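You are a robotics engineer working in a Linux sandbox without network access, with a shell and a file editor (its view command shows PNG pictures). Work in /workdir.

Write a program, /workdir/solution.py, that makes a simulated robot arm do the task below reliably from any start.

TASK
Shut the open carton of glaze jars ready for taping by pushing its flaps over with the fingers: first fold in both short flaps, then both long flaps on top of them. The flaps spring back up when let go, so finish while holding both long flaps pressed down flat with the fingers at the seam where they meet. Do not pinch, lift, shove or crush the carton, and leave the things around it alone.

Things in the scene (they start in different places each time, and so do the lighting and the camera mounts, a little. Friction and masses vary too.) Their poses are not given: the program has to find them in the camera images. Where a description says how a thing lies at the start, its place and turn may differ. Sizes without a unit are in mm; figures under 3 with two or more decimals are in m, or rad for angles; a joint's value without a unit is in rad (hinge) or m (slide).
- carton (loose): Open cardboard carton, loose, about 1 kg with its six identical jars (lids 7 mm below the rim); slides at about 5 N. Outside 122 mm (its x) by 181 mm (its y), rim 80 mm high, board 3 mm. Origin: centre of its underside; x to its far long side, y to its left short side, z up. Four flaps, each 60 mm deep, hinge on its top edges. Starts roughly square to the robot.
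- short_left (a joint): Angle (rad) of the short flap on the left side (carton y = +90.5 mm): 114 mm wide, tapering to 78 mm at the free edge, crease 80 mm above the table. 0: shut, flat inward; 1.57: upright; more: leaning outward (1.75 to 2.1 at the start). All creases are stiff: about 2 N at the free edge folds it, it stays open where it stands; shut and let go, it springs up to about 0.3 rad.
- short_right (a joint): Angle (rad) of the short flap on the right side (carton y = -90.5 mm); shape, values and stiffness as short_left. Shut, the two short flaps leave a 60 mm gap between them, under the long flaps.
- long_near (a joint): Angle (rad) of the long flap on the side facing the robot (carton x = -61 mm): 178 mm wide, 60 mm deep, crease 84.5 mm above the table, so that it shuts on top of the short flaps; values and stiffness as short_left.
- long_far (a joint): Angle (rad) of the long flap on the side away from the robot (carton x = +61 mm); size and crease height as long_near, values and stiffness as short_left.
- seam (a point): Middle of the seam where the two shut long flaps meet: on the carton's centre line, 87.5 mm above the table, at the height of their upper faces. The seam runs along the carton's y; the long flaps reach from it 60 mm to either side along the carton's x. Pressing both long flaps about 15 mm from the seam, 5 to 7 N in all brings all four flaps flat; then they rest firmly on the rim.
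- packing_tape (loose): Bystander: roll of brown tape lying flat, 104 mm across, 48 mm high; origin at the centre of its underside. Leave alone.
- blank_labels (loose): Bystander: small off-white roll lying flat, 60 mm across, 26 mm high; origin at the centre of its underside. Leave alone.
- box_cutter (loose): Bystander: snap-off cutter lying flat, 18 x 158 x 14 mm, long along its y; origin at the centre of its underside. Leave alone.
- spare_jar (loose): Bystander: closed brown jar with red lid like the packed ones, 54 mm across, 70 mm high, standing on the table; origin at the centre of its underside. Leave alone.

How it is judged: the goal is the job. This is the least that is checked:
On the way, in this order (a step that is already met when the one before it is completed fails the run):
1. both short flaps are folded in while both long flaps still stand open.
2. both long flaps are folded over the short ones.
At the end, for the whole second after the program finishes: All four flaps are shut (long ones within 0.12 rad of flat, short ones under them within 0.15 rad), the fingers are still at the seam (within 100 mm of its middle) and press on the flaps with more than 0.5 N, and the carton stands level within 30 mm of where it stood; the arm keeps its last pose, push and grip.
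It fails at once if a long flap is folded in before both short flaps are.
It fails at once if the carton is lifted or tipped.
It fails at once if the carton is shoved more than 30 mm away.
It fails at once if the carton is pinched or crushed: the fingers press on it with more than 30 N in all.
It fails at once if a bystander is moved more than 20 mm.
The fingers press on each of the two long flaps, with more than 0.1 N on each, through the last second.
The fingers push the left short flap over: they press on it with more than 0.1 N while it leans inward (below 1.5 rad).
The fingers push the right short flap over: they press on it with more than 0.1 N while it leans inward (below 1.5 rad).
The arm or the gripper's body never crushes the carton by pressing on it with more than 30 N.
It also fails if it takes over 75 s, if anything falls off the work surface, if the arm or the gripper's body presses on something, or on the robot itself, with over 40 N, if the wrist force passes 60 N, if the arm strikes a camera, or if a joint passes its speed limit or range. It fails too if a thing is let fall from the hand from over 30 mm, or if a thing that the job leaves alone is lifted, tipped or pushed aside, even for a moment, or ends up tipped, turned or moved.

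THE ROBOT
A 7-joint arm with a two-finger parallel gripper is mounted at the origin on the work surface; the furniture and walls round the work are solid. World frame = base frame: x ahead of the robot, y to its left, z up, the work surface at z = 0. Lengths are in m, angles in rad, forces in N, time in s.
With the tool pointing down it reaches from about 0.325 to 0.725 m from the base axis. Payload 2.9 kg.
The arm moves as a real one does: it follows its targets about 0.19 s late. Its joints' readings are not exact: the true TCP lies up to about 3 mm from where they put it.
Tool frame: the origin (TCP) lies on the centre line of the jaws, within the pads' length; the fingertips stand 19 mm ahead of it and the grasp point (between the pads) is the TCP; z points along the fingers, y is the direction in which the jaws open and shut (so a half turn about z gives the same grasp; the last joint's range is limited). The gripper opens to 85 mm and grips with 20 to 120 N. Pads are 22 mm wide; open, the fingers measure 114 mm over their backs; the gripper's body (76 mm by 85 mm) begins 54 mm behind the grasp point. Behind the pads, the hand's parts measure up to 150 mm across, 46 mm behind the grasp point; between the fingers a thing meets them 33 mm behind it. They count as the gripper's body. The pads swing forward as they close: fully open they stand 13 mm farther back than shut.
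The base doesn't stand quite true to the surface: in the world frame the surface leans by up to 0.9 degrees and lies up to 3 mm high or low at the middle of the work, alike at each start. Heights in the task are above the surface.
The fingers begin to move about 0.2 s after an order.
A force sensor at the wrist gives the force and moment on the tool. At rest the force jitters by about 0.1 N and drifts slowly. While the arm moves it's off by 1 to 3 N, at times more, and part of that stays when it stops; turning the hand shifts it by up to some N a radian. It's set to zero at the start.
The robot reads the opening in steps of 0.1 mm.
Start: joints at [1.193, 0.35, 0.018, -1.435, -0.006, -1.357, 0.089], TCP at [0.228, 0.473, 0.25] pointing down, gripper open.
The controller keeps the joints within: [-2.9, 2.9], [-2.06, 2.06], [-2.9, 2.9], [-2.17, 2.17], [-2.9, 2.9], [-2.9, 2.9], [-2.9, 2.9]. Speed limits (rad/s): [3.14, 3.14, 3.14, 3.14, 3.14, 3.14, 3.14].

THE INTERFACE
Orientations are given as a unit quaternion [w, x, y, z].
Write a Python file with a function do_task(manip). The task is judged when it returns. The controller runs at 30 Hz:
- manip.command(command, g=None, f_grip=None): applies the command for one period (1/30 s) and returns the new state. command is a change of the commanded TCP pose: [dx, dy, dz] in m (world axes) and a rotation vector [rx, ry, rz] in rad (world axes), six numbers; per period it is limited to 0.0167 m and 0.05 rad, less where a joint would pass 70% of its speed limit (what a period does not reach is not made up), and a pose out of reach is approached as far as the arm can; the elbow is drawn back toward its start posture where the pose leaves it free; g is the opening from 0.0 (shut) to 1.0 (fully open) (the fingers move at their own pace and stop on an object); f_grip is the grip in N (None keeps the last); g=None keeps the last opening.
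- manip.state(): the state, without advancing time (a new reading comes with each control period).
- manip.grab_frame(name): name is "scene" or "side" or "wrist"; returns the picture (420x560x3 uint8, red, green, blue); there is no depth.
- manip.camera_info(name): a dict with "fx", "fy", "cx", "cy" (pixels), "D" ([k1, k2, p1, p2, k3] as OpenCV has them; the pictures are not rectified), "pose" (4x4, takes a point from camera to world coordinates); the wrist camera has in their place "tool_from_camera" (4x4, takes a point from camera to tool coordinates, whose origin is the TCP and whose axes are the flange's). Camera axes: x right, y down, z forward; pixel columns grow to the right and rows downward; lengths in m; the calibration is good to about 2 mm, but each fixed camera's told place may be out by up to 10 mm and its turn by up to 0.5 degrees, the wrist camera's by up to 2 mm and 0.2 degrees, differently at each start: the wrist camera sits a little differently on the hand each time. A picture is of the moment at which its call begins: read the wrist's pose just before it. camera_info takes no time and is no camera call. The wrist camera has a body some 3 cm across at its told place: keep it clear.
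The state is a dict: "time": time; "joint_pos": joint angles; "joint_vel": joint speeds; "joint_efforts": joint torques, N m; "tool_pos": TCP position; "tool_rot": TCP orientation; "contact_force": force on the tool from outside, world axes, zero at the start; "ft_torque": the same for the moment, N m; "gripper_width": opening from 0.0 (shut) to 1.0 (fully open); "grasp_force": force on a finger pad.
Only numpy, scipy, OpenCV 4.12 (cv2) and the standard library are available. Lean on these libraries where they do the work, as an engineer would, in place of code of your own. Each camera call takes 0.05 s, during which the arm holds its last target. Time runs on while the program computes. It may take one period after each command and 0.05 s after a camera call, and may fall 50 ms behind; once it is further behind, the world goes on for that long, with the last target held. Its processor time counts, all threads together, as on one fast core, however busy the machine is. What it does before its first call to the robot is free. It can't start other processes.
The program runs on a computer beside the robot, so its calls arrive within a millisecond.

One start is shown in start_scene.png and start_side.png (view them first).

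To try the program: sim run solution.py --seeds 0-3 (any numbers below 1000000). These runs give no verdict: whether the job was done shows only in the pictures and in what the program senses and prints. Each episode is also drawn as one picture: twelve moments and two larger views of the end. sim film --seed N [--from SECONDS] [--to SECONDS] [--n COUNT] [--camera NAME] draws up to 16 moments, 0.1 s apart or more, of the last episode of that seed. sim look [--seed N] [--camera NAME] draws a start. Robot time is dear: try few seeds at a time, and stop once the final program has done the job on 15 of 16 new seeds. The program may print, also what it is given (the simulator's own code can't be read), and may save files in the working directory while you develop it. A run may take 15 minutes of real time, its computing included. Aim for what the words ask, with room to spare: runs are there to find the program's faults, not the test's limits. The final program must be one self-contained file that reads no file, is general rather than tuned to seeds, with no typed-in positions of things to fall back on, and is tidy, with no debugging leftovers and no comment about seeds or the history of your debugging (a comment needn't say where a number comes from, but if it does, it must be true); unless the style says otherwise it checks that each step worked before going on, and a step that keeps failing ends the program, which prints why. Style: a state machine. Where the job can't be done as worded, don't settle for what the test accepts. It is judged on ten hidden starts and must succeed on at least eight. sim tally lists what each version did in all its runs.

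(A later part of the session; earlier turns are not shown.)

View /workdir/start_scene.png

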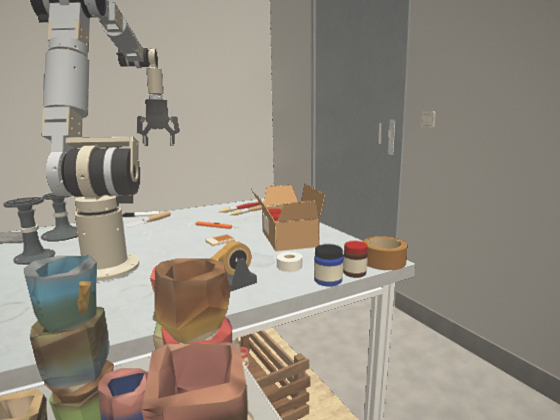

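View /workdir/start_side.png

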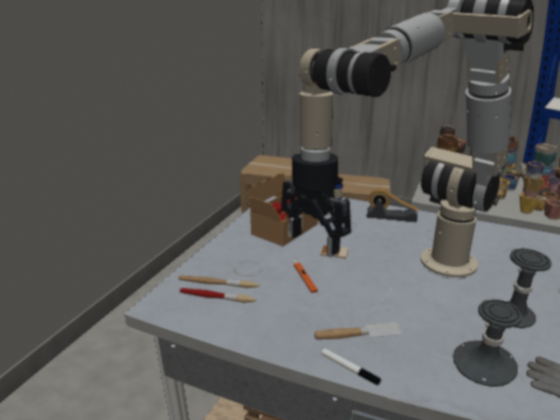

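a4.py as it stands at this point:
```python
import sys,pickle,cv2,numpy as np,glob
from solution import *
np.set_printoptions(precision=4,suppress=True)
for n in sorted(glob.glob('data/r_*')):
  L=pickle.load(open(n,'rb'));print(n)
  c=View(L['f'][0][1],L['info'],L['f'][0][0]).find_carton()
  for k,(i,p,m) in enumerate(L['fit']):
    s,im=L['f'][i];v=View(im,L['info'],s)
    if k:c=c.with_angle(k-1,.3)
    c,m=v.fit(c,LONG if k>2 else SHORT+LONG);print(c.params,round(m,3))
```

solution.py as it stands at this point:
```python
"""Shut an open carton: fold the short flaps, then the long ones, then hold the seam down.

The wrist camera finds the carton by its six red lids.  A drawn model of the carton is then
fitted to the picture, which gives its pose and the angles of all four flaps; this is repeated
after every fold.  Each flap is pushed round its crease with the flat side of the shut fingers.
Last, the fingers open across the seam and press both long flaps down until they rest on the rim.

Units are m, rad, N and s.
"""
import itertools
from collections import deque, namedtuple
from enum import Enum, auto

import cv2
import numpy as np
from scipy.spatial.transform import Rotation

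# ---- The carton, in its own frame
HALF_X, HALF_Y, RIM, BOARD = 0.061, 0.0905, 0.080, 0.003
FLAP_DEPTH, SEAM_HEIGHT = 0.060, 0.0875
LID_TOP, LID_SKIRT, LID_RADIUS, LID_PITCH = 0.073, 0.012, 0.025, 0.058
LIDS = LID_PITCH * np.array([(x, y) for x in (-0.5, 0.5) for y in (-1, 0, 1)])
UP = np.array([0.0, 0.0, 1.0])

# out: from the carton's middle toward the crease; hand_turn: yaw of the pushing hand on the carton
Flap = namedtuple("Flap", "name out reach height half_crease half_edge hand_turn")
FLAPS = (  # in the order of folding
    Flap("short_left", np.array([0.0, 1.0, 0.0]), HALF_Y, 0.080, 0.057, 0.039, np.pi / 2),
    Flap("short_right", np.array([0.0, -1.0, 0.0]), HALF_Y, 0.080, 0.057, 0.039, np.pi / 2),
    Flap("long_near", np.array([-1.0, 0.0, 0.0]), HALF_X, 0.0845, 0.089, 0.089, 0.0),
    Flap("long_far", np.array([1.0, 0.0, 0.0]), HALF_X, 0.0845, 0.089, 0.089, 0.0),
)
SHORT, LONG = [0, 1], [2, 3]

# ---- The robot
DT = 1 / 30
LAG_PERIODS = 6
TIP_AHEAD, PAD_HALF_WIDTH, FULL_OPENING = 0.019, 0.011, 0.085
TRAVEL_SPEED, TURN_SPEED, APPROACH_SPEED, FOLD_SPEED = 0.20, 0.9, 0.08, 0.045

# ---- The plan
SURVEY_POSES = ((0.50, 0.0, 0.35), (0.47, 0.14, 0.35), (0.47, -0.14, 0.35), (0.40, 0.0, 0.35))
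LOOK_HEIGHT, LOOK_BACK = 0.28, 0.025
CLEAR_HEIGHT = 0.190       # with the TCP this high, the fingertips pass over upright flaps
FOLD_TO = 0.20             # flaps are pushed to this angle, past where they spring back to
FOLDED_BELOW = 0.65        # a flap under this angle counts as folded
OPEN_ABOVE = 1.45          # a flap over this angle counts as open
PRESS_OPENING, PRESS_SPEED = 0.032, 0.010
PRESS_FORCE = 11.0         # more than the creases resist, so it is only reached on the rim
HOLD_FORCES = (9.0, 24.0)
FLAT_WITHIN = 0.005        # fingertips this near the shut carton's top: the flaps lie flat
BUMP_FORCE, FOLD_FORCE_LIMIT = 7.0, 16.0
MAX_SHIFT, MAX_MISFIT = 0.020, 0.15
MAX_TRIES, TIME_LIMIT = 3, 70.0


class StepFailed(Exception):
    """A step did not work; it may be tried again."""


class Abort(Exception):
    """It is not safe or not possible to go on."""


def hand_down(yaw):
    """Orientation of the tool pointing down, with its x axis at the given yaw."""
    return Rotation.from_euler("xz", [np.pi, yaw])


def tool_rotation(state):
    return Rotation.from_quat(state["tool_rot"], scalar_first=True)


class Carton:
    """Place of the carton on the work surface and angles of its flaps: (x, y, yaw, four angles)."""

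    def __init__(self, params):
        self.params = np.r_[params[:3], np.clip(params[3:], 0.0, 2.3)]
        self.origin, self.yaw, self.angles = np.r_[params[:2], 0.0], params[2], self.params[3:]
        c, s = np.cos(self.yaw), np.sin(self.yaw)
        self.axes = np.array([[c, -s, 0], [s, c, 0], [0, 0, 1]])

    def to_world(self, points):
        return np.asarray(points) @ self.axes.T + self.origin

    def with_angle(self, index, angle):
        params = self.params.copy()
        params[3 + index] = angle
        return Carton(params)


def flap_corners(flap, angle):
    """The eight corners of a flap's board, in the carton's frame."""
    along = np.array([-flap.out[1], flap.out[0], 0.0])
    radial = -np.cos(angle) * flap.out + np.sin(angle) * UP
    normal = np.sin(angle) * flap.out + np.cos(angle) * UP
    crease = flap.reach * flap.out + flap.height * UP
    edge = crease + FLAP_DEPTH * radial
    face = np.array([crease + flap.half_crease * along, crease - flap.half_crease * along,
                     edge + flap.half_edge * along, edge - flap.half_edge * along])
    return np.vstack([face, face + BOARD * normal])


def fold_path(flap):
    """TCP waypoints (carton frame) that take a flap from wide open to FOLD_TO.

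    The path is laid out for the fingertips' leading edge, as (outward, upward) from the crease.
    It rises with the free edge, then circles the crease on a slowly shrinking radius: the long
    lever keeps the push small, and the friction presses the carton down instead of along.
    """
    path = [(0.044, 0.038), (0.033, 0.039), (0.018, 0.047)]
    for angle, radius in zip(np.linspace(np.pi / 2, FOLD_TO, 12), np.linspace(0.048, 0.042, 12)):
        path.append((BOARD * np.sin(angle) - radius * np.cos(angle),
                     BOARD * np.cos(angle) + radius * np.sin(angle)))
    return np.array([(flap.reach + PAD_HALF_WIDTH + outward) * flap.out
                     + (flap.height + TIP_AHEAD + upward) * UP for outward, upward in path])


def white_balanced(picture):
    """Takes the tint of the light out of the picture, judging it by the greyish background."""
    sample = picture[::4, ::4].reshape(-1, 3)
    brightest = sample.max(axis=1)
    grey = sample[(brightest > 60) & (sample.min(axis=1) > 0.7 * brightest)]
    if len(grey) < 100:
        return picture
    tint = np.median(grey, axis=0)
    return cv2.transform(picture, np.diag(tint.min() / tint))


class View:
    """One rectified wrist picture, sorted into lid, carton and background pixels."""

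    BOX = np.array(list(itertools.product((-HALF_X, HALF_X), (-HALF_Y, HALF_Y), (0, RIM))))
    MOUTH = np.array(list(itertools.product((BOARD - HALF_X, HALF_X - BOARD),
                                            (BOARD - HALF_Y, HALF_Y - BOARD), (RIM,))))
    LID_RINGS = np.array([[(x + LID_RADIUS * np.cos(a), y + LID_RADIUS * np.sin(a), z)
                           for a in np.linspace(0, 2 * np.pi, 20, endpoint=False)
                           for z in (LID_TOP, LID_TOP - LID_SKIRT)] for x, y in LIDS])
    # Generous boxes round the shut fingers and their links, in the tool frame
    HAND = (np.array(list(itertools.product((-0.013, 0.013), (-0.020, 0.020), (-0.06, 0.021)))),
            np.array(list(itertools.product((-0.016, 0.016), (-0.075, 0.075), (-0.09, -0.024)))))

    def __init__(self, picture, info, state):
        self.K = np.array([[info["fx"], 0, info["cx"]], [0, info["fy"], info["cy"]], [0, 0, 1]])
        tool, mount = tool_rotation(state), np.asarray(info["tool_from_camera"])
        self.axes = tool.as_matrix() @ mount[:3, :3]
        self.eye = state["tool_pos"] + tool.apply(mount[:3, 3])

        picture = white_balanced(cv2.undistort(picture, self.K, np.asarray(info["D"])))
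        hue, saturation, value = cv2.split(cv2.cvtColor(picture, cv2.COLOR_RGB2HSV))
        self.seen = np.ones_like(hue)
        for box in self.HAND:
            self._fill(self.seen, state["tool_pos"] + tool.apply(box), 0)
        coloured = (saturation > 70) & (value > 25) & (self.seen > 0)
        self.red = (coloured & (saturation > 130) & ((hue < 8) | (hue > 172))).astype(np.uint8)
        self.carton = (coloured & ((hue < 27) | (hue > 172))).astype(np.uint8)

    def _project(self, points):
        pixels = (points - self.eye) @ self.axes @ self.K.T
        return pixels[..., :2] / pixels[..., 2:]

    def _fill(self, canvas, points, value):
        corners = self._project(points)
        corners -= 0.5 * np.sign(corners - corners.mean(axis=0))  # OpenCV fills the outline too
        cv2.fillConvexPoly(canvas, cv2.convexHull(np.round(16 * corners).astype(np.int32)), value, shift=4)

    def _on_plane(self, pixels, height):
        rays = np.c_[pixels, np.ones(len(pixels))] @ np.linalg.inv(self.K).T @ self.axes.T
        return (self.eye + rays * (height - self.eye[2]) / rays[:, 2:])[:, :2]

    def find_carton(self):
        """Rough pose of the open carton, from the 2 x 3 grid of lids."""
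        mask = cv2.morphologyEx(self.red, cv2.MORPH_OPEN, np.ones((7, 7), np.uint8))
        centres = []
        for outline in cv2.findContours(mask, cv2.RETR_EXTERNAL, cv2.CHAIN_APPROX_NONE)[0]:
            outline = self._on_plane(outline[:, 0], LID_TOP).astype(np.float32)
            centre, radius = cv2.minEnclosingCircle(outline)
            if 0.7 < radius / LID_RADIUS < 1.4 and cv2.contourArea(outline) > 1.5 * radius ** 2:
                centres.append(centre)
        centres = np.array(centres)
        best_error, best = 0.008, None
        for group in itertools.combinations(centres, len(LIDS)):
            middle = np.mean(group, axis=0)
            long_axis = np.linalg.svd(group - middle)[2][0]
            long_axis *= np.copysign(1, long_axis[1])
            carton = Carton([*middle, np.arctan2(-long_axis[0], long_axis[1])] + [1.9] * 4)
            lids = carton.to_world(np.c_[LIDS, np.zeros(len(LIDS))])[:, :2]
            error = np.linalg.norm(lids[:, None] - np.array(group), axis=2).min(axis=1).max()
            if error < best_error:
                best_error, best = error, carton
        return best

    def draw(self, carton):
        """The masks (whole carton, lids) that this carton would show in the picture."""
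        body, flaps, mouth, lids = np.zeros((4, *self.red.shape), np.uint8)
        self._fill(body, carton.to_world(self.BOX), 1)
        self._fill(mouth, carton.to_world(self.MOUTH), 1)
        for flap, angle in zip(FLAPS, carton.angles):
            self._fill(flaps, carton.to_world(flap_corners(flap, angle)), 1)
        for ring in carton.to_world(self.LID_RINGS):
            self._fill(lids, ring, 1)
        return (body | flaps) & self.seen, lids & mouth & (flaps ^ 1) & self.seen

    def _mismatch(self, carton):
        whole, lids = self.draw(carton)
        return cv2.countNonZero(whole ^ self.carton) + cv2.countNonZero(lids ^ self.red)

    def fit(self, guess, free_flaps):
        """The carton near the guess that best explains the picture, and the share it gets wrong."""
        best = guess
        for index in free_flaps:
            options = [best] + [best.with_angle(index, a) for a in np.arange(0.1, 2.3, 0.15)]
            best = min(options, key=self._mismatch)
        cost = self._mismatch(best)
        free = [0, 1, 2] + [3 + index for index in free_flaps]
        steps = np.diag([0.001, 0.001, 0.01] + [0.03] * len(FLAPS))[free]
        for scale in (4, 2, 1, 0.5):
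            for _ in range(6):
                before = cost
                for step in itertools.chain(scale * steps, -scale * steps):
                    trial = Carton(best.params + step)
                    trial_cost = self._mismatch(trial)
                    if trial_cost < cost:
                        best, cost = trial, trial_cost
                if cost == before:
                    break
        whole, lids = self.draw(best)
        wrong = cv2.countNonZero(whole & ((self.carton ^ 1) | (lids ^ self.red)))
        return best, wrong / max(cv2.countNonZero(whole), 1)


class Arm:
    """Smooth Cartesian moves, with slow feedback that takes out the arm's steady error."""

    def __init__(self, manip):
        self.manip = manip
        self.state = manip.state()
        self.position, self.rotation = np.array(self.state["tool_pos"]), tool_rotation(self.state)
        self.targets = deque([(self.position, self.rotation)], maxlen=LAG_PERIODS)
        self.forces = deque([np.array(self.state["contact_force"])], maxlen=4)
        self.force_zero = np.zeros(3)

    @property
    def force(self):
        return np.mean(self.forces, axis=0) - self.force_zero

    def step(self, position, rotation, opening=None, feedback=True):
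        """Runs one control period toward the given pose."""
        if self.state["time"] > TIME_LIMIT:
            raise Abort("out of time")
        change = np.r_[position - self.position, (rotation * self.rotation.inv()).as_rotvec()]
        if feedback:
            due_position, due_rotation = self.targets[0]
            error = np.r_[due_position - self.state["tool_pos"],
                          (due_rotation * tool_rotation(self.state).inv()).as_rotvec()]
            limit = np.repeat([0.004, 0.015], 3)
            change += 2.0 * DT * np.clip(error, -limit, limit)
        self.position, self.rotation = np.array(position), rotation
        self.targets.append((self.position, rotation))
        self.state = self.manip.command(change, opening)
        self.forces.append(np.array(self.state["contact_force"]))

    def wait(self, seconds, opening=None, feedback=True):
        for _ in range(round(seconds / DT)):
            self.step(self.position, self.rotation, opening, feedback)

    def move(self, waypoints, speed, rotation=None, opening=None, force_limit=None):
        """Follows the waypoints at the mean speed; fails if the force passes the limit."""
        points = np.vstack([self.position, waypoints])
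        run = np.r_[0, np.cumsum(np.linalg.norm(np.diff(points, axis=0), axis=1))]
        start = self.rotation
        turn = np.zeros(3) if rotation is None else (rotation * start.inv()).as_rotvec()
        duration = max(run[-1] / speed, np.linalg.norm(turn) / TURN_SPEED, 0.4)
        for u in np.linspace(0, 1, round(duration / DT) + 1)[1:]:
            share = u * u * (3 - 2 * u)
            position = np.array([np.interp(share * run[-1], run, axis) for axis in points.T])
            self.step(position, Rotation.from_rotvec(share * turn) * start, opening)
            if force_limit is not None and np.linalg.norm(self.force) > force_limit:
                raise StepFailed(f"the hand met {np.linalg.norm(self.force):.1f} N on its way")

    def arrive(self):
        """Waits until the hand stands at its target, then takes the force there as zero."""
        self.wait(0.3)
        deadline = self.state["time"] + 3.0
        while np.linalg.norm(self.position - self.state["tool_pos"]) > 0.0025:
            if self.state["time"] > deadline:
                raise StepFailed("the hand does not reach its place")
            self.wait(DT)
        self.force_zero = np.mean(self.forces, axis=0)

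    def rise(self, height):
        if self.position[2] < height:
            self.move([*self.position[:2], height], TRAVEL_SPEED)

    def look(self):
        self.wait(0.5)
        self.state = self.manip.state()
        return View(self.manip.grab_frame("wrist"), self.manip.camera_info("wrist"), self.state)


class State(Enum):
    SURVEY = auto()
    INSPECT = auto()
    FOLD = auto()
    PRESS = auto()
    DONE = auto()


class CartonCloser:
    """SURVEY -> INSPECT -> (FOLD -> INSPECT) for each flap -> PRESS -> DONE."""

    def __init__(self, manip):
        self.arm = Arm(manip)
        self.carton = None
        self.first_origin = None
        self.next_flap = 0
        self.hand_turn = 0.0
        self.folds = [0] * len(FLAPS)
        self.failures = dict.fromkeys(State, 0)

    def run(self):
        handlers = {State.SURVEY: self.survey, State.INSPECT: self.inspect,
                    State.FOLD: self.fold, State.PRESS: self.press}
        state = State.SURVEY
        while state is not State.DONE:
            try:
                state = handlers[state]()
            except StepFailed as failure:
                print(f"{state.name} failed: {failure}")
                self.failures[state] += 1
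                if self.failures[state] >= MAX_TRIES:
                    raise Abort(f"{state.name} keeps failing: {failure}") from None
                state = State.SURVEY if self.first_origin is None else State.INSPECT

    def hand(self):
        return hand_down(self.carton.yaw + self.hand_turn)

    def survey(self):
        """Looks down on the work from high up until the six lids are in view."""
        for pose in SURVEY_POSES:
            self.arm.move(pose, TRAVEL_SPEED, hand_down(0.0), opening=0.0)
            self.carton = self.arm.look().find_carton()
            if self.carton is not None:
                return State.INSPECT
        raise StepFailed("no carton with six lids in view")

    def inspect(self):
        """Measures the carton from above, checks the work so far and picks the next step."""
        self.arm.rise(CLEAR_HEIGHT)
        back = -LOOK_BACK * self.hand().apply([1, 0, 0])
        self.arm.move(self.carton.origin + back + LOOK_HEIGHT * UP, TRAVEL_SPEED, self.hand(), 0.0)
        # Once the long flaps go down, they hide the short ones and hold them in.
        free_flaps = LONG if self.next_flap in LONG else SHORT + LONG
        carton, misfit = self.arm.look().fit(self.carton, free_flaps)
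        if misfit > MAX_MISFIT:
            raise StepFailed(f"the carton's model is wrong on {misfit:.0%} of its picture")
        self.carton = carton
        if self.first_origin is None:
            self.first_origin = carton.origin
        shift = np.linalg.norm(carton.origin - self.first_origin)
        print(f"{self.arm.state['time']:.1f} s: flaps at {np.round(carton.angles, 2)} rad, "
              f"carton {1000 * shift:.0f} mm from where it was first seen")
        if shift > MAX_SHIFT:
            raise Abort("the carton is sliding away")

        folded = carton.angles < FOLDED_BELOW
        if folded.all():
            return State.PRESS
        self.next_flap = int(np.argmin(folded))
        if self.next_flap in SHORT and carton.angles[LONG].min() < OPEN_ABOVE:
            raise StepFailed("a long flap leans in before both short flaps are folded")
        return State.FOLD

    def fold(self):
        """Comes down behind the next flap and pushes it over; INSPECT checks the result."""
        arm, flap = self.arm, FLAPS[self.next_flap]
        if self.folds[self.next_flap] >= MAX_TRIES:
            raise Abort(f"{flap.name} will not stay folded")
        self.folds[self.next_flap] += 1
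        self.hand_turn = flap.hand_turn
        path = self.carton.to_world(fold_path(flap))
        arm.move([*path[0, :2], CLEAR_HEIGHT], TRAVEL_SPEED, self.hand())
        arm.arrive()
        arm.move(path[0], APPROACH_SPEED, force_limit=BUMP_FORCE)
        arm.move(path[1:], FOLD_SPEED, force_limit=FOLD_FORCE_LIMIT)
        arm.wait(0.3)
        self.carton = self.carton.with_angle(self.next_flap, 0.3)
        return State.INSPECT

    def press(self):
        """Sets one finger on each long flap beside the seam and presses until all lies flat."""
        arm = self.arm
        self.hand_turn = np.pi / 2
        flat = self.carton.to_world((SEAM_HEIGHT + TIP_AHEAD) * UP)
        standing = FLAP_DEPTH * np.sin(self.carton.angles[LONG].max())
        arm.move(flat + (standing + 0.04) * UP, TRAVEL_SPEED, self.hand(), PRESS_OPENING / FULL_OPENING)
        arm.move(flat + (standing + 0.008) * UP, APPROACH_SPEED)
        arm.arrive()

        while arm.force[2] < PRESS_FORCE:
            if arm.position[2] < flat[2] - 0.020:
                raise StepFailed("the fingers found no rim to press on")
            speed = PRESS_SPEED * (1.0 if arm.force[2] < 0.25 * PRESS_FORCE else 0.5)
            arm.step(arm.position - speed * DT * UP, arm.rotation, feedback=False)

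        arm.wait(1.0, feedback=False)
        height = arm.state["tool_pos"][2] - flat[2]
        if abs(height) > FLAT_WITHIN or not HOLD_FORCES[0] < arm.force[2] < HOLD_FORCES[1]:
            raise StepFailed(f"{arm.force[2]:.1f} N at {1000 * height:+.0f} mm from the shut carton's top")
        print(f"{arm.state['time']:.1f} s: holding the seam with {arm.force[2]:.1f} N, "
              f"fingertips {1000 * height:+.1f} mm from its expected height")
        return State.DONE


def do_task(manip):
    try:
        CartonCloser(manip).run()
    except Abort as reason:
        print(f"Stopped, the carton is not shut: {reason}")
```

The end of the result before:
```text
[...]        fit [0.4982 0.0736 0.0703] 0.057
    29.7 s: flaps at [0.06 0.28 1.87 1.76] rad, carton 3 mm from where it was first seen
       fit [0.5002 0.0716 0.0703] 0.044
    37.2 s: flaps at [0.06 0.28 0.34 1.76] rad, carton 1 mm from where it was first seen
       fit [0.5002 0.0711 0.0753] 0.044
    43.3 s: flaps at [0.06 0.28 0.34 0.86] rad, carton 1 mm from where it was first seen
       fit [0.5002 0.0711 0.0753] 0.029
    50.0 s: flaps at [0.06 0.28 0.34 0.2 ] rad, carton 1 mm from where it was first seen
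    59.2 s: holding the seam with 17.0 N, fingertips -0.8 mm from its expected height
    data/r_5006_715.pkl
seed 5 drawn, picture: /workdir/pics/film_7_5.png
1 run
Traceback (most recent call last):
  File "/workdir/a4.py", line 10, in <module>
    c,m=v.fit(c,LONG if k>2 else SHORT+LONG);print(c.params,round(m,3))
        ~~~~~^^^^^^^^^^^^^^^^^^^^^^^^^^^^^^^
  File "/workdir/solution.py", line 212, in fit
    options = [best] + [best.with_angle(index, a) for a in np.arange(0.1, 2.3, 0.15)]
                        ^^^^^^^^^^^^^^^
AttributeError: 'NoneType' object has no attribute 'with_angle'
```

```bash
cd /workdir; cat > a4.py <<'E'
import sys,pickle,cv2,numpy as np,glob
from solution import *
np.set_printoptions(precision=4,suppress=True);out=[]
for n in sorted(glob.glob('data/r_*')):
  L=pickle.load(open(n,'rb'));print(n);j=L['fit'][0][0]-1
  out.append(white_balanced(L['f'][0][1])[...,::-1])
  c=View(L['f'][j][1],L['info'],L['f'][j][0]).find_carton()
  if len(L['fit'])>5: continue
  for k,(i,p,m) in enumerate(L['fit']):
    s,im=L['f'][i];v=View(im,L['info'],s)
    if k:c=c.with_angle(k-1,.3)
    c,m=v.fit(c,LONG if k>2 else SHORT+LONG)
    h=cv2.cvtColor(white_balanced(cv2.undistort(im,v.K,L['info']['D'])),cv2.COLOR_RGB2HSV);w,l=v.draw(c);e=np.ones((5,5))
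    cb=h[cv2.erode(w&(l^1),e)>0];ld=h[cv2.erode(l,e)>0].astype(int);ld[:,0]=(ld[:,0]+90)%180-90
    print(c.params,round(m,3),np.median(cb,0),np.median(ld,0) if len(ld) else '')
cv2.imwrite('m.png',np.vstack([np.hstack(out[:3]),np.hstack(out[3:6])]))
E
python3 a4.py
```

View /workdir/m.png

```text
data/r_4527_1825.pkl
[0.4531 0.183  0.6869 1.855  1.9    2.065  1.885 ] 0.054 [ 15. 121. 146.] [  3. 210. 165.]
[0.4541 0.18   0.6869 0.31   1.705  2.05   1.885 ] 0.055 [ 15. 120. 141.] [  3. 210. 159.]
[0.4541 0.18   0.6869 0.055  0.285  2.05   1.885 ] 0.053 [ 15. 122. 137.] [  3. 208. 154.]
[0.4536 0.1835 0.6869 0.055  0.285  0.36   1.87  ] 0.042 [ 15. 125. 161.] [  4. 207. 142.]
[0.4531 0.1835 0.6869 0.055  0.285  0.4    0.3   ] 0.036 [ 16. 128. 159.] [  5. 202. 129.]
data/r_5006_715.pkl
data/r_5191_1465.pkl
[ 0.5202  0.146  -0.0474  1.945   1.855   1.99    1.81  ] 0.051 [ 16. 128. 162.] [  2. 207. 183.]
[ 0.5192  0.1465 -0.0474  0.      1.825   2.005   1.795 ] 0.051 [ 16. 127. 166.] [  2. 207. 175.]
[ 0.5192  0.1465 -0.0424  0.045   0.28    2.005   1.81  ] 0.051 [ 17. 126. 161.] [  3. 209. 170.]
[ 0.5207  0.146  -0.0424  0.045   0.28    0.33    1.795 ] 0.046 [ 17. 128. 202.] [  3. 208. 158.]
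[ 0.5197  0.146  -0.0324  0.045   0.28    0.315   0.315 ] 0.032 [ 17. 131. 197.] [  4. 208. 151.]
data/r_5206_-287.pkl
[ 0.5206 -0.0287 -0.2359  1.765   1.9     1.9     1.81  ] 0.067 [ 17. 121. 136.] [  2. 219. 186.]
[ 0.5196 -0.0287 -0.2309  0.15    1.81    1.885   1.81  ] 0.066 [ 17. 122. 129.] [  2. 221. 179.]
[ 0.5196 -0.0287 -0.2309  0.12    0.3     1.885   1.81  ] 0.062 [ 17. 120. 125.] [  2. 221. 175.]
[ 0.5226 -0.0292 -0.2359  0.12    0.3     0.345   1.78  ] 0.05 [ 17. 119. 167.] [  1. 219. 160.]
[ 0.5206 -0.0292 -0.2209  0.12    0.3     0.355   0.3   ] 0.041 [ 17. 120. 160.] [  2. 224. 142.]
data/r_5237_-411.pkl
[ 0.5251 -0.0413 -0.0162  2.005   2.065   1.96    1.99  ] 0.062 [ 17. 122. 132.] [  1. 222. 162.]
[ 0.5251 -0.0423 -0.0162  0.055   2.155   1.945   2.005 ] 0.07 [ 17. 117. 125.] [  1. 221. 148.]
[ 0.5256 -0.0423 -0.0162  0.085   0.285   1.945   1.99  ] 0.068 [ 18. 114. 120.] [  1. 221. 142.]
[ 0.5251 -0.0418 -0.0162  0.085   0.285   0.37    1.99  ] 0.053 [ 17. 123. 150.] [  1. 227. 143.]
[ 0.5231 -0.0413 -0.0162  0.085   0.285   0.325   0.28  ] 0.036 [ 17. 122. 145.] [  1. 227. 130.]
data/r_5283_-47.pkl
[ 0.5283 -0.0048 -0.1498  1.93    1.99    1.81    1.75  ] 0.059 [ 16. 131. 125.] [  1. 221. 171.]
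[ 0.5293 -0.0053 -0.1548  0.19    2.125   1.795   1.75  ] 0.071 [ 16. 131. 108.] [  2. 226. 156.]
[ 0.5293 -0.0053 -0.1548  0.      0.3     1.795   1.75  ] 0.068 [ 16. 130. 128.] [  2. 226. 153.]
[ 0.5288 -0.0053 -0.1498  0.      0.3     0.385   1.75  ] 0.051 [ 16. 131. 165.] [  1. 226. 143.]
[ 0.5278 -0.0053 -0.1498  0.      0.3     0.34    0.3   ] 0.04 [ 16. 132. 162.] [  1.5 230.5 128. ]
```

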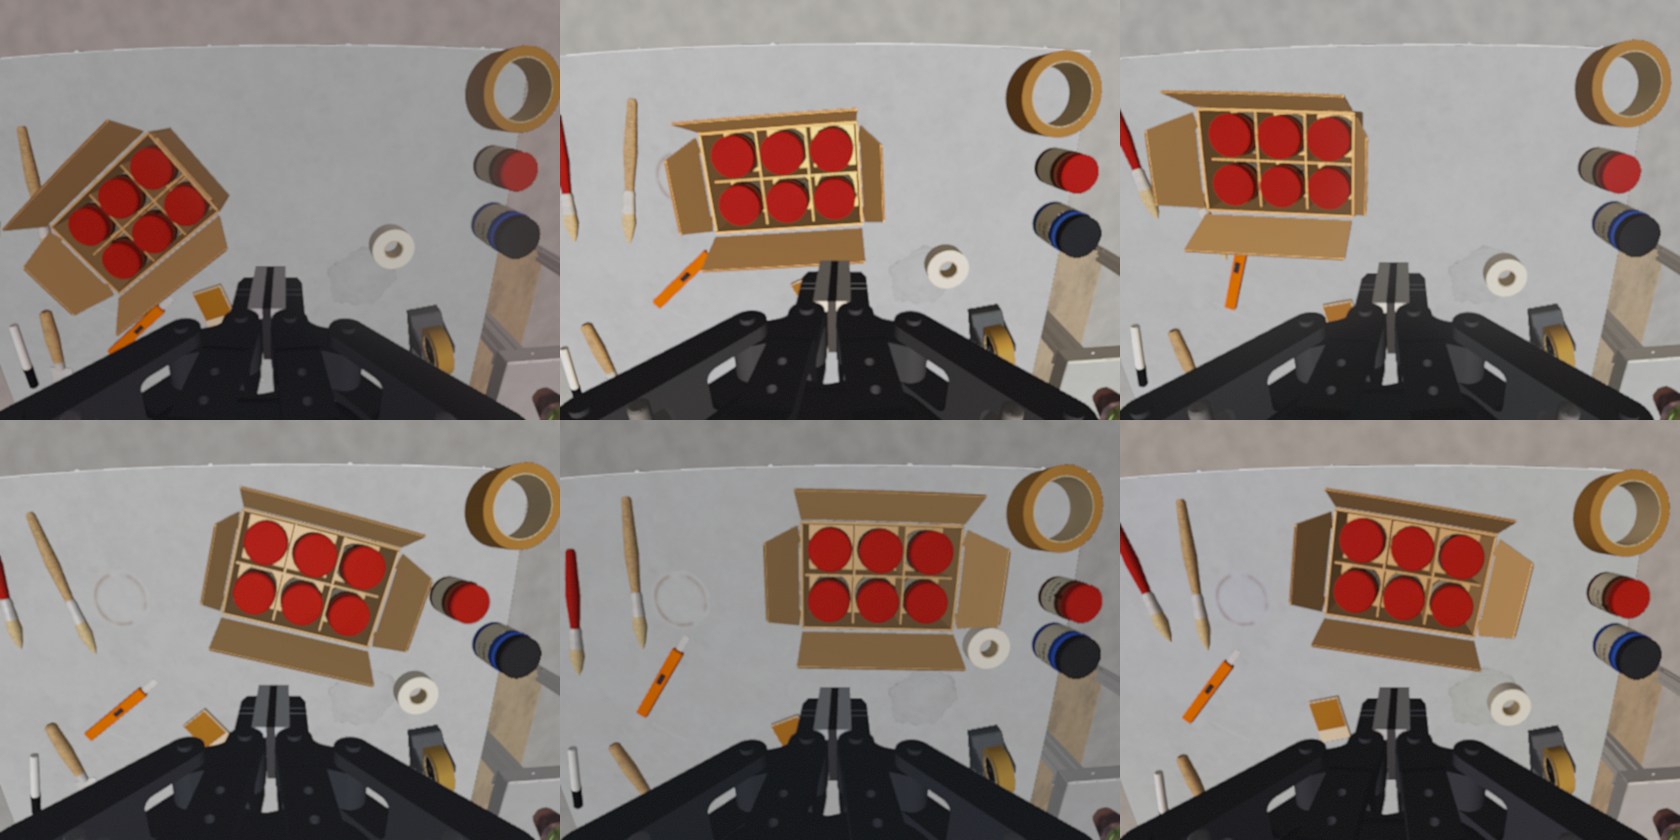

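```bash
cd /workdir; python3 - <<'E'
s=open('solution.py').read()
def rep(a,b):
    global s
    assert a in s,a
    s=s.replace(a,b)
rep("mask = cv2.morphologyEx(self.red, cv2.MORPH_OPEN, np.ones((7, 7), np.uint8))","mask = cv2.erode(self.red, cv2.getStructuringElement(cv2.MORPH_ELLIPSE, (13, 13)))  # parts touching lids")
rep("0.7 < radius / LID_RADIUS < 1.4","0.45 < radius / LID_RADIUS < 1.15")
rep("np.sin(self.carton.angles[LONG].max())","np.sin(max(SPRING_BACK + 0.1, *self.carton.angles[LONG]))")
rep("self.next_flap, 0.3)","self.next_flap, SPRING_BACK)")
rep("FLAP_DEPTH, SEAM_HEIGHT = 0.060, 0.0875","FLAP_DEPTH, SEAM_HEIGHT, SPRING_BACK = 0.060, 0.0875, 0.3")
rep("# parts touching lids","# to part the lids")
open('solution.py','w').write(s)
E
python3 - <<'E'
import sys;sys.path.insert(0,'/workdir')
import pickle,glob
from solution import *
for n in sorted(glob.glob('/workdir/data/r_*')):
  L=pickle.load(open(n,'rb'))
  for k in (0,1): print(n,View(L['f'][k][1],L['info'],L['f'][k][0]).find_carton().params[:3].round(4))
E
cat solution.py; sim run solution.py --seeds 100-107
```

```text
"""Shut an open carton: fold the short flaps, then the long ones, then hold the seam down.

The wrist camera finds the carton by its six red lids.  A drawn model of the carton is then
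fitted to the picture, which gives its pose and the angles of all four flaps; this is repeated
after every fold.  Each flap is pushed round its crease with the flat side of the shut fingers.
Last, the fingers open across the seam and press both long flaps down until they rest on the rim.

Units are m, rad, N and s.
"""
import itertools
from collections import deque, namedtuple
from enum import Enum, auto

import cv2
import numpy as np
from scipy.spatial.transform import Rotation

# ---- The carton, in its own frame
HALF_X, HALF_Y, RIM, BOARD = 0.061, 0.0905, 0.080, 0.003
FLAP_DEPTH, SEAM_HEIGHT, SPRING_BACK = 0.060, 0.0875, 0.3
LID_TOP, LID_SKIRT, LID_RADIUS, LID_PITCH = 0.073, 0.012, 0.025, 0.058
LIDS = LID_PITCH * np.array([(x, y) for x in (-0.5, 0.5) for y in (-1, 0, 1)])
UP = np.array([0.0, 0.0, 1.0])

# out: from the carton's middle toward the crease; hand_turn: yaw of the pushing hand on the carton
Flap = namedtuple("Flap", "name out reach height half_crease half_edge hand_turn")
FLAPS = (  # in the order of folding
    Flap("short_left", np.array([0.0, 1.0, 0.0]), HALF_Y, 0.080, 0.057, 0.039, np.pi / 2),
    Flap("short_right", np.array([0.0, -1.0, 0.0]), HALF_Y, 0.080, 0.057, 0.039, np.pi / 2),
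    Flap("long_near", np.array([-1.0, 0.0, 0.0]), HALF_X, 0.0845, 0.089, 0.089, 0.0),
    Flap("long_far", np.array([1.0, 0.0, 0.0]), HALF_X, 0.0845, 0.089, 0.089, 0.0),
)
SHORT, LONG = [0, 1], [2, 3]

# ---- The robot
DT = 1 / 30
LAG_PERIODS = 6
TIP_AHEAD, PAD_HALF_WIDTH, FULL_OPENING = 0.019, 0.011, 0.085
TRAVEL_SPEED, TURN_SPEED, APPROACH_SPEED, FOLD_SPEED = 0.20, 0.9, 0.08, 0.045

# ---- The plan
SURVEY_POSES = ((0.50, 0.0, 0.35), (0.47, 0.14, 0.35), (0.47, -0.14, 0.35), (0.40, 0.0, 0.35))
LOOK_HEIGHT, LOOK_BACK = 0.28, 0.025
CLEAR_HEIGHT = 0.190       # with the TCP this high, the fingertips pass over upright flaps
FOLD_TO = 0.20             # flaps are pushed to this angle, past where they spring back to
FOLDED_BELOW = 0.65        # a flap under this angle counts as folded
OPEN_ABOVE = 1.45          # a flap over this angle counts as open
PRESS_OPENING, PRESS_SPEED = 0.032, 0.010
PRESS_FORCE = 11.0         # more than the creases resist, so it is only reached on the rim
HOLD_FORCES = (9.0, 24.0)
FLAT_WITHIN = 0.005        # fingertips this near the shut carton's top: the flaps lie flat
BUMP_FORCE, FOLD_FORCE_LIMIT = 7.0, 16.0
MAX_SHIFT, MAX_MISFIT = 0.020, 0.15
MAX_TRIES, TIME_LIMIT = 3, 70.0


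class StepFailed(Exception):
    """A step did not work; it may be tried again."""


class Abort(Exception):
    """It is not safe or not possible to go on."""


def hand_down(yaw):
    """Orientation of the tool pointing down, with its x axis at the given yaw."""
    return Rotation.from_euler("xz", [np.pi, yaw])


def tool_rotation(state):
    return Rotation.from_quat(state["tool_rot"], scalar_first=True)


class Carton:
    """Place of the carton on the work surface and angles of its flaps: (x, y, yaw, four angles)."""

    def __init__(self, params):
        self.params = np.r_[params[:3], np.clip(params[3:], 0.0, 2.3)]
        self.origin, self.yaw, self.angles = np.r_[params[:2], 0.0], params[2], self.params[3:]
        c, s = np.cos(self.yaw), np.sin(self.yaw)
        self.axes = np.array([[c, -s, 0], [s, c, 0], [0, 0, 1]])

    def to_world(self, points):
        return np.asarray(points) @ self.axes.T + self.origin

    def with_angle(self, index, angle):
        params = self.params.copy()
        params[3 + index] = angle
        return Carton(params)


def flap_corners(flap, angle):
    """The eight corners of a flap's board, in the carton's frame."""
    along = np.array([-flap.out[1], flap.out[0], 0.0])
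    radial = -np.cos(angle) * flap.out + np.sin(angle) * UP
    normal = np.sin(angle) * flap.out + np.cos(angle) * UP
    crease = flap.reach * flap.out + flap.height * UP
    edge = crease + FLAP_DEPTH * radial
    face = np.array([crease + flap.half_crease * along, crease - flap.half_crease * along,
                     edge + flap.half_edge * along, edge - flap.half_edge * along])
    return np.vstack([face, face + BOARD * normal])


def fold_path(flap):
    """TCP waypoints (carton frame) that take a flap from wide open to FOLD_TO.

    The path is laid out for the fingertips' leading edge, as (outward, upward) from the crease.
    It rises with the free edge, then circles the crease on a slowly shrinking radius: the long
    lever keeps the push small, and the friction presses the carton down instead of along.
    """
    path = [(0.044, 0.038), (0.033, 0.039), (0.018, 0.047)]
    for angle, radius in zip(np.linspace(np.pi / 2, FOLD_TO, 12), np.linspace(0.048, 0.042, 12)):
        path.append((BOARD * np.sin(angle) - radius * np.cos(angle),
                     BOARD * np.cos(angle) + radius * np.sin(angle)))
    return np.array([(flap.reach + PAD_HALF_WIDTH + outward) * flap.out
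                     + (flap.height + TIP_AHEAD + upward) * UP for outward, upward in path])


def white_balanced(picture):
    """Takes the tint of the light out of the picture, judging it by the greyish background."""
    sample = picture[::4, ::4].reshape(-1, 3)
    brightest = sample.max(axis=1)
    grey = sample[(brightest > 60) & (sample.min(axis=1) > 0.7 * brightest)]
    if len(grey) < 100:
        return picture
    tint = np.median(grey, axis=0)
    return cv2.transform(picture, np.diag(tint.min() / tint))


class View:
    """One rectified wrist picture, sorted into lid, carton and background pixels."""

    BOX = np.array(list(itertools.product((-HALF_X, HALF_X), (-HALF_Y, HALF_Y), (0, RIM))))
    MOUTH = np.array(list(itertools.product((BOARD - HALF_X, HALF_X - BOARD),
                                            (BOARD - HALF_Y, HALF_Y - BOARD), (RIM,))))
    LID_RINGS = np.array([[(x + LID_RADIUS * np.cos(a), y + LID_RADIUS * np.sin(a), z)
                           for a in np.linspace(0, 2 * np.pi, 20, endpoint=False)
                           for z in (LID_TOP, LID_TOP - LID_SKIRT)] for x, y in LIDS])
    # Generous boxes round the shut fingers and their links, in the tool frame
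    HAND = (np.array(list(itertools.product((-0.013, 0.013), (-0.020, 0.020), (-0.06, 0.021)))),
            np.array(list(itertools.product((-0.016, 0.016), (-0.075, 0.075), (-0.09, -0.024)))))

    def __init__(self, picture, info, state):
        self.K = np.array([[info["fx"], 0, info["cx"]], [0, info["fy"], info["cy"]], [0, 0, 1]])
        tool, mount = tool_rotation(state), np.asarray(info["tool_from_camera"])
        self.axes = tool.as_matrix() @ mount[:3, :3]
        self.eye = state["tool_pos"] + tool.apply(mount[:3, 3])

        picture = white_balanced(cv2.undistort(picture, self.K, np.asarray(info["D"])))
        hue, saturation, value = cv2.split(cv2.cvtColor(picture, cv2.COLOR_RGB2HSV))
        self.seen = np.ones_like(hue)
        for box in self.HAND:
            self._fill(self.seen, state["tool_pos"] + tool.apply(box), 0)
        coloured = (saturation > 70) & (value > 25) & (self.seen > 0)
        self.red = (coloured & (saturation > 130) & ((hue < 8) | (hue > 172))).astype(np.uint8)
        self.carton = (coloured & ((hue < 27) | (hue > 172))).astype(np.uint8)

    def _project(self, points):
        pixels = (points - self.eye) @ self.axes @ self.K.T
        return pixels[..., :2] / pixels[..., 2:]

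    def _fill(self, canvas, points, value):
        corners = self._project(points)
        corners -= 0.5 * np.sign(corners - corners.mean(axis=0))  # OpenCV fills the outline too
        cv2.fillConvexPoly(canvas, cv2.convexHull(np.round(16 * corners).astype(np.int32)), value, shift=4)

    def _on_plane(self, pixels, height):
        rays = np.c_[pixels, np.ones(len(pixels))] @ np.linalg.inv(self.K).T @ self.axes.T
        return (self.eye + rays * (height - self.eye[2]) / rays[:, 2:])[:, :2]

    def find_carton(self):
        """Rough pose of the open carton, from the 2 x 3 grid of lids."""
        mask = cv2.erode(self.red, cv2.getStructuringElement(cv2.MORPH_ELLIPSE, (13, 13)))  # to part the lids
        centres = []
        for outline in cv2.findContours(mask, cv2.RETR_EXTERNAL, cv2.CHAIN_APPROX_NONE)[0]:
            outline = self._on_plane(outline[:, 0], LID_TOP).astype(np.float32)
            centre, radius = cv2.minEnclosingCircle(outline)
            if 0.45 < radius / LID_RADIUS < 1.15 and cv2.contourArea(outline) > 1.5 * radius ** 2:
                centres.append(centre)
        centres = np.array(centres)
        best_error, best = 0.008, None
        for group in itertools.combinations(centres, len(LIDS)):
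            middle = np.mean(group, axis=0)
            long_axis = np.linalg.svd(group - middle)[2][0]
            long_axis *= np.copysign(1, long_axis[1])
            carton = Carton([*middle, np.arctan2(-long_axis[0], long_axis[1])] + [1.9] * 4)
            lids = carton.to_world(np.c_[LIDS, np.zeros(len(LIDS))])[:, :2]
            error = np.linalg.norm(lids[:, None] - np.array(group), axis=2).min(axis=1).max()
            if error < best_error:
                best_error, best = error, carton
        return best

    def draw(self, carton):
        """The masks (whole carton, lids) that this carton would show in the picture."""
        body, flaps, mouth, lids = np.zeros((4, *self.red.shape), np.uint8)
        self._fill(body, carton.to_world(self.BOX), 1)
        self._fill(mouth, carton.to_world(self.MOUTH), 1)
        for flap, angle in zip(FLAPS, carton.angles):
            self._fill(flaps, carton.to_world(flap_corners(flap, angle)), 1)
        for ring in carton.to_world(self.LID_RINGS):
            self._fill(lids, ring, 1)
        return (body | flaps) & self.seen, lids & mouth & (flaps ^ 1) & self.seen

    def _mismatch(self, carton):
        whole, lids = self.draw(carton)
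        return cv2.countNonZero(whole ^ self.carton) + cv2.countNonZero(lids ^ self.red)

    def fit(self, guess, free_flaps):
        """The carton near the guess that best explains the picture, and the share it gets wrong."""
        best = guess
        for index in free_flaps:
            options = [best] + [best.with_angle(index, a) for a in np.arange(0.1, 2.3, 0.15)]
            best = min(options, key=self._mismatch)
        cost = self._mismatch(best)
        free = [0, 1, 2] + [3 + index for index in free_flaps]
        steps = np.diag([0.001, 0.001, 0.01] + [0.03] * len(FLAPS))[free]
        for scale in (4, 2, 1, 0.5):
            for _ in range(6):
                before = cost
                for step in itertools.chain(scale * steps, -scale * steps):
                    trial = Carton(best.params + step)
                    trial_cost = self._mismatch(trial)
                    if trial_cost < cost:
                        best, cost = trial, trial_cost
                if cost == before:
                    break
        whole, lids = self.draw(best)
        wrong = cv2.countNonZero(whole & ((self.carton ^ 1) | (lids ^ self.red)))
        return best, wrong / max(cv2.countNonZero(whole), 1)


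class Arm:
    """Smooth Cartesian moves, with slow feedback that takes out the arm's steady error."""

    def __init__(self, manip):
        self.manip = manip
        self.state = manip.state()
        self.position, self.rotation = np.array(self.state["tool_pos"]), tool_rotation(self.state)
        self.targets = deque([(self.position, self.rotation)], maxlen=LAG_PERIODS)
        self.forces = deque([np.array(self.state["contact_force"])], maxlen=4)
        self.force_zero = np.zeros(3)

    @property
    def force(self):
        return np.mean(self.forces, axis=0) - self.force_zero

    def step(self, position, rotation, opening=None, feedback=True):
        """Runs one control period toward the given pose."""
        if self.state["time"] > TIME_LIMIT:
            raise Abort("out of time")
        change = np.r_[position - self.position, (rotation * self.rotation.inv()).as_rotvec()]
        if feedback:
            due_position, due_rotation = self.targets[0]
            error = np.r_[due_position - self.state["tool_pos"],
                          (due_rotation * tool_rotation(self.state).inv()).as_rotvec()]
            limit = np.repeat([0.004, 0.015], 3)
            change += 2.0 * DT * np.clip(error, -limit, limit)
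        self.position, self.rotation = np.array(position), rotation
        self.targets.append((self.position, rotation))
        self.state = self.manip.command(change, opening)
        self.forces.append(np.array(self.state["contact_force"]))

    def wait(self, seconds, opening=None, feedback=True):
        for _ in range(round(seconds / DT)):
            self.step(self.position, self.rotation, opening, feedback)

    def move(self, waypoints, speed, rotation=None, opening=None, force_limit=None):
        """Follows the waypoints at the mean speed; fails if the force passes the limit."""
        points = np.vstack([self.position, waypoints])
        run = np.r_[0, np.cumsum(np.linalg.norm(np.diff(points, axis=0), axis=1))]
        start = self.rotation
        turn = np.zeros(3) if rotation is None else (rotation * start.inv()).as_rotvec()
        duration = max(run[-1] / speed, np.linalg.norm(turn) / TURN_SPEED, 0.4)
        for u in np.linspace(0, 1, round(duration / DT) + 1)[1:]:
            share = u * u * (3 - 2 * u)
            position = np.array([np.interp(share * run[-1], run, axis) for axis in points.T])
            self.step(position, Rotation.from_rotvec(share * turn) * start, opening)
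            if force_limit is not None and np.linalg.norm(self.force) > force_limit:
                raise StepFailed(f"the hand met {np.linalg.norm(self.force):.1f} N on its way")

    def arrive(self):
        """Waits until the hand stands at its target, then takes the force there as zero."""
        self.wait(0.3)
        deadline = self.state["time"] + 3.0
        while np.linalg.norm(self.position - self.state["tool_pos"]) > 0.0025:
            if self.state["time"] > deadline:
                raise StepFailed("the hand does not reach its place")
            self.wait(DT)
        self.force_zero = np.mean(self.forces, axis=0)

    def rise(self, height):
        if self.position[2] < height:
            self.move([*self.position[:2], height], TRAVEL_SPEED)

    def look(self):
        self.wait(0.5)
        self.state = self.manip.state()
        return View(self.manip.grab_frame("wrist"), self.manip.camera_info("wrist"), self.state)


class State(Enum):
    SURVEY = auto()
    INSPECT = auto()
    FOLD = auto()
    PRESS = auto()
    DONE = auto()


class CartonCloser:
    """SURVEY -> INSPECT -> (FOLD -> INSPECT) for each flap -> PRESS -> DONE."""

    def __init__(self, manip):
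        self.arm = Arm(manip)
        self.carton = None
        self.first_origin = None
        self.next_flap = 0
        self.hand_turn = 0.0
        self.folds = [0] * len(FLAPS)
        self.failures = dict.fromkeys(State, 0)

    def run(self):
        handlers = {State.SURVEY: self.survey, State.INSPECT: self.inspect,
                    State.FOLD: self.fold, State.PRESS: self.press}
        state = State.SURVEY
        while state is not State.DONE:
            try:
                state = handlers[state]()
            except StepFailed as failure:
                print(f"{state.name} failed: {failure}")
                self.failures[state] += 1
                if self.failures[state] >= MAX_TRIES:
                    raise Abort(f"{state.name} keeps failing: {failure}") from None
                state = State.SURVEY if self.first_origin is None else State.INSPECT

    def hand(self):
        return hand_down(self.carton.yaw + self.hand_turn)

    def survey(self):
        """Looks down on the work from high up until the six lids are in view."""
        for pose in SURVEY_POSES:
            self.arm.move(pose, TRAVEL_SPEED, hand_down(0.0), opening=0.0)
            self.carton = self.arm.look().find_carton()
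            if self.carton is not None:
                return State.INSPECT
        raise StepFailed("no carton with six lids in view")

    def inspect(self):
        """Measures the carton from above, checks the work so far and picks the next step."""
        self.arm.rise(CLEAR_HEIGHT)
        back = -LOOK_BACK * self.hand().apply([1, 0, 0])
        self.arm.move(self.carton.origin + back + LOOK_HEIGHT * UP, TRAVEL_SPEED, self.hand(), 0.0)
        # Once the long flaps go down, they hide the short ones and hold them in.
        free_flaps = LONG if self.next_flap in LONG else SHORT + LONG
        carton, misfit = self.arm.look().fit(self.carton, free_flaps)
        if misfit > MAX_MISFIT:
            raise StepFailed(f"the carton's model is wrong on {misfit:.0%} of its picture")
        self.carton = carton
        if self.first_origin is None:
            self.first_origin = carton.origin
        shift = np.linalg.norm(carton.origin - self.first_origin)
        print(f"{self.arm.state['time']:.1f} s: flaps at {np.round(carton.angles, 2)} rad, "
              f"carton {1000 * shift:.0f} mm from where it was first seen")
        if shift > MAX_SHIFT:
            raise Abort("the carton is sliding away")

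        folded = carton.angles < FOLDED_BELOW
        if folded.all():
            return State.PRESS
        self.next_flap = int(np.argmin(folded))
        if self.next_flap in SHORT and carton.angles[LONG].min() < OPEN_ABOVE:
            raise StepFailed("a long flap leans in before both short flaps are folded")
        return State.FOLD

    def fold(self):
        """Comes down behind the next flap and pushes it over; INSPECT checks the result."""
        arm, flap = self.arm, FLAPS[self.next_flap]
        if self.folds[self.next_flap] >= MAX_TRIES:
            raise Abort(f"{flap.name} will not stay folded")
        self.folds[self.next_flap] += 1
        self.hand_turn = flap.hand_turn
        path = self.carton.to_world(fold_path(flap))
        arm.move([*path[0, :2], CLEAR_HEIGHT], TRAVEL_SPEED, self.hand())
        arm.arrive()
        arm.move(path[0], APPROACH_SPEED, force_limit=BUMP_FORCE)
        arm.move(path[1:], FOLD_SPEED, force_limit=FOLD_FORCE_LIMIT)
        arm.wait(0.3)
        self.carton = self.carton.with_angle(self.next_flap, SPRING_BACK)
        return State.INSPECT

    def press(self):
        """Sets one finger on each long flap beside the seam and presses until all lies flat."""
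        arm = self.arm
        self.hand_turn = np.pi / 2
        flat = self.carton.to_world((SEAM_HEIGHT + TIP_AHEAD) * UP)
        standing = FLAP_DEPTH * np.sin(max(SPRING_BACK + 0.1, *self.carton.angles[LONG]))
        arm.move(flat + (standing + 0.04) * UP, TRAVEL_SPEED, self.hand(), PRESS_OPENING / FULL_OPENING)
        arm.move(flat + (standing + 0.008) * UP, APPROACH_SPEED)
        arm.arrive()

        while arm.force[2] < PRESS_FORCE:
            if arm.position[2] < flat[2] - 0.020:
                raise StepFailed("the fingers found no rim to press on")
            speed = PRESS_SPEED * (1.0 if arm.force[2] < 0.25 * PRESS_FORCE else 0.5)
            arm.step(arm.position - speed * DT * UP, arm.rotation, feedback=False)

        arm.wait(1.0, feedback=False)
        height = arm.state["tool_pos"][2] - flat[2]
        if abs(height) > FLAT_WITHIN or not HOLD_FORCES[0] < arm.force[2] < HOLD_FORCES[1]:
            raise StepFailed(f"{arm.force[2]:.1f} N at {1000 * height:+.0f} mm from the shut carton's top")
        print(f"{arm.state['time']:.1f} s: holding the seam with {arm.force[2]:.1f} N, "
              f"fingertips {1000 * height:+.1f} mm from its expected height")
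        return State.DONE


def do_task(manip):
    try:
        CartonCloser(manip).run()
    except Abort as reason:
        print(f"Stopped, the carton is not shut: {reason}")
seed 100: ran (42.52 s, 0.35 s of it while the program computed)
  peaks (forces smoothed over 0.04 s; joint_speed as a share of its limit): {'wrist_N': 18.38, 'joint_speed': 0.5}
  printed:
    4.8 s: flaps at [2.1  1.96 2.03 2.06] rad, carton 0 mm from where it was first seen
    12.4 s: flaps at [0.36 1.99 2.03 2.06] rad, carton 2 mm from where it was first seen
    18.3 s: flaps at [0.06 0.28 2.02 2.06] rad, carton 2 mm from where it was first seen
    25.8 s: flaps at [0.06 0.28 0.37 2.06] rad, carton 0 mm from where it was first seen
    31.7 s: flaps at [0.06 0.28 0.34 0.38] rad, carton 1 mm from where it was first seen
    41.2 s: holding the seam with 17.3 N, fingertips -0.4 mm from its expected height
seed 101: ran (41.94 s, 0.34 s of it while the program computed)
  peaks (forces smoothed over 0.04 s; joint_speed as a share of its limit): {'wrist_N': 17.56, 'joint_speed': 0.43}
  printed:
    4.2 s: flaps at [1.82 2.08 2.06 1.86] rad, carton 0 mm from where it was first seen
    11.7 s: flaps at [0.02 1.78 2.04 1.88] rad, carton 2 mm from where it was first seen
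    17.6 s: flaps at [0.15 0.3  2.04 1.88] rad, carton 2 mm from where it was first seen
    25.2 s: flaps at [0.15 0.3  0.24 1.85] rad, carton 1 mm from where it was first seen
    31.1 s: flaps at [0.15 0.3  0.36 0.3 ] rad, carton 0 mm from where it was first seen
    40.6 s: holding the seam with 16.4 N, fingertips -1.2 mm from its expected height
seed 102: ran (42.9 s, 0.33 s of it while the program computed)
  peaks (forces smoothed over 0.04 s; joint_speed as a share of its limit): {'wrist_N': 17.61, 'joint_speed': 0.48}
  printed:
    4.3 s: flaps at [1.93 1.88 2.04 1.93] rad, carton 0 mm from where it was first seen
    12.1 s: flaps at [0.1  1.69 2.05 1.9 ] rad, carton 2 mm from where it was first seen
    18.0 s: flaps at [0.02 0.27 2.03 1.91] rad, carton 2 mm from where it was first seen
    25.5 s: flaps at [0.02 0.27 0.38 1.91] rad, carton 1 mm from where it was first seen
    32.1 s: flaps at [0.02 0.27 0.32 0.19] rad, carton 1 mm from where it was first seen
    41.6 s: holding the seam with 16.8 N, fingertips -1.4 mm from its expected height
seed 103: ran (42.22 s, 0.28 s of it while the program computed)
  peaks (forces smoothed over 0.04 s; joint_speed as a share of its limit): {'wrist_N': 17.51, 'joint_speed': 0.42}
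  printed:
    4.4 s: flaps at [2.02 1.76 1.82 1.97] rad, carton 0 mm from where it was first seen
    12.0 s: flaps at [0.1  2.2  1.82 1.97] rad, carton 1 mm from where it was first seen
    17.9 s: flaps at [0.12 0.28 1.82 1.97] rad, carton 1 mm from where it was first seen
    25.3 s: flaps at [0.12 0.28 0.   1.97] rad, carton 1 mm from where it was first seen
    31.2 s: flaps at [0.12 0.28 0.   0.32] rad, carton 1 mm from where it was first seen
    40.9 s: holding the seam with 16.4 N, fingertips -1.7 mm from its expected height
seed 104: ran (42.23 s, 0.33 s of it while the program computed)
  peaks (forces smoothed over 0.04 s; joint_speed as a share of its limit): {'wrist_N': 17.85, 'joint_speed': 0.48}
  printed:
    4.3 s: flaps at [1.87 2.   2.   1.88] rad, carton 0 mm from where it was first seen
    12.1 s: flaps at [0.08 2.3  2.   1.87] rad, carton 2 mm from where it was first seen
    18.0 s: flaps at [0.08 0.29 2.   1.87] rad, carton 2 mm from where it was first seen
    25.5 s: flaps at [0.08 0.29 0.38 1.87] rad, carton 1 mm from where it was first seen
    31.4 s: flaps at [0.08 0.29 0.32 0.3 ] rad, carton 1 mm from where it was first seen
    40.9 s: holding the seam with 16.8 N, fingertips -0.9 mm from its expected height
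seed 105: ran (42.74 s, 0.28 s of it while the program computed)
  peaks (forces smoothed over 0.04 s; joint_speed as a share of its limit): {'wrist_N': 17.07, 'joint_speed': 0.44}
  printed:
    4.4 s: flaps at [1.87 1.81 2.06 1.93] rad, carton 0 mm from where it was first seen
    11.8 s: flaps at [0.2  1.84 2.05 1.93] rad, carton 2 mm from where it was first seen
    17.7 s: flaps at [0.03 0.28 2.05 1.93] rad, carton 2 mm from where it was first seen
    25.2 s: flaps at [0.03 0.28 0.31 1.93] rad, carton 0 mm from where it was first seen
    31.9 s: flaps at [0.03 0.28 0.37 0.36] rad, carton 1 mm from where it was first seen
    41.4 s: holding the seam with 16.0 N, fingertips -0.9 mm from its expected height
seed 106: ran (42.92 s, 0.38 s of it while the program computed)
  peaks (forces smoothed over 0.04 s; joint_speed as a share of its limit): {'wrist_N': 17.78, 'joint_speed': 0.45}
  printed:
    4.2 s: flaps at [2.08 1.8  1.86 1.81] rad, carton 0 mm from where it was first seen
    11.9 s: flaps at [0.16 1.93 1.84 1.81] rad, carton 1 mm from where it was first seen
    17.8 s: flaps at [0.03 0.29 1.84 1.81] rad, carton 1 mm from where it was first seen
    25.3 s: flaps at [0.03 0.29 0.36 1.81] rad, carton 0 mm from where it was first seen
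    32.1 s: flaps at [0.03 0.29 0.34 0.26] rad, carton 1 mm from where it was first seen
    41.6 s: holding the seam with 16.9 N, fingertips -1.1 mm from its expected height
seed 107: ran (42.6 s, 0.33 s of it while the program computed)
  peaks (forces smoothed over 0.04 s; joint_speed as a share of its limit): {'wrist_N': 18.53, 'joint_speed': 0.47}
  printed:
    4.4 s: flaps at [1.9  1.76 1.87 2.08] rad, carton 0 mm from where it was first seen
    12.0 s: flaps at [0.12 1.62 1.88 2.08] rad, carton 1 mm from where it was first seen
    17.9 s: flaps at [0.   0.28 1.88 2.08] rad, carton 1 mm from where it was first seen
    25.3 s: flaps at [0.   0.28 0.36 2.08] rad, carton 1 mm from where it was first seen
    31.9 s: flaps at [0.   0.28 0.36 0.33] rad, carton 1 mm from where it was first seen
    41.3 s: holding the seam with 17.5 N, fingertips -0.8 mm from its expected height
seed 100 drawn, picture: /workdir/pics/film_15_100.png
seed 101 drawn, picture: /workdir/pics/film_15_101.png
seed 102 drawn, picture: /workdir/pics/film_15_102.png
seed 103 drawn, picture: /workdir/pics/film_15_103.png
seed 104 drawn, picture: /workdir/pics/film_15_104.png
seed 105 drawn, picture: /workdir/pics/film_15_105.png
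seed 106 drawn, picture: /workdir/pics/film_15_106.png
seed 107 drawn, picture: /workdir/pics/film_15_107.png
8 run
Traceback (most recent call last):
  File "<stdin>", line 6, in <module>
AttributeError: 'NoneType' object has no attribute 'params'
```

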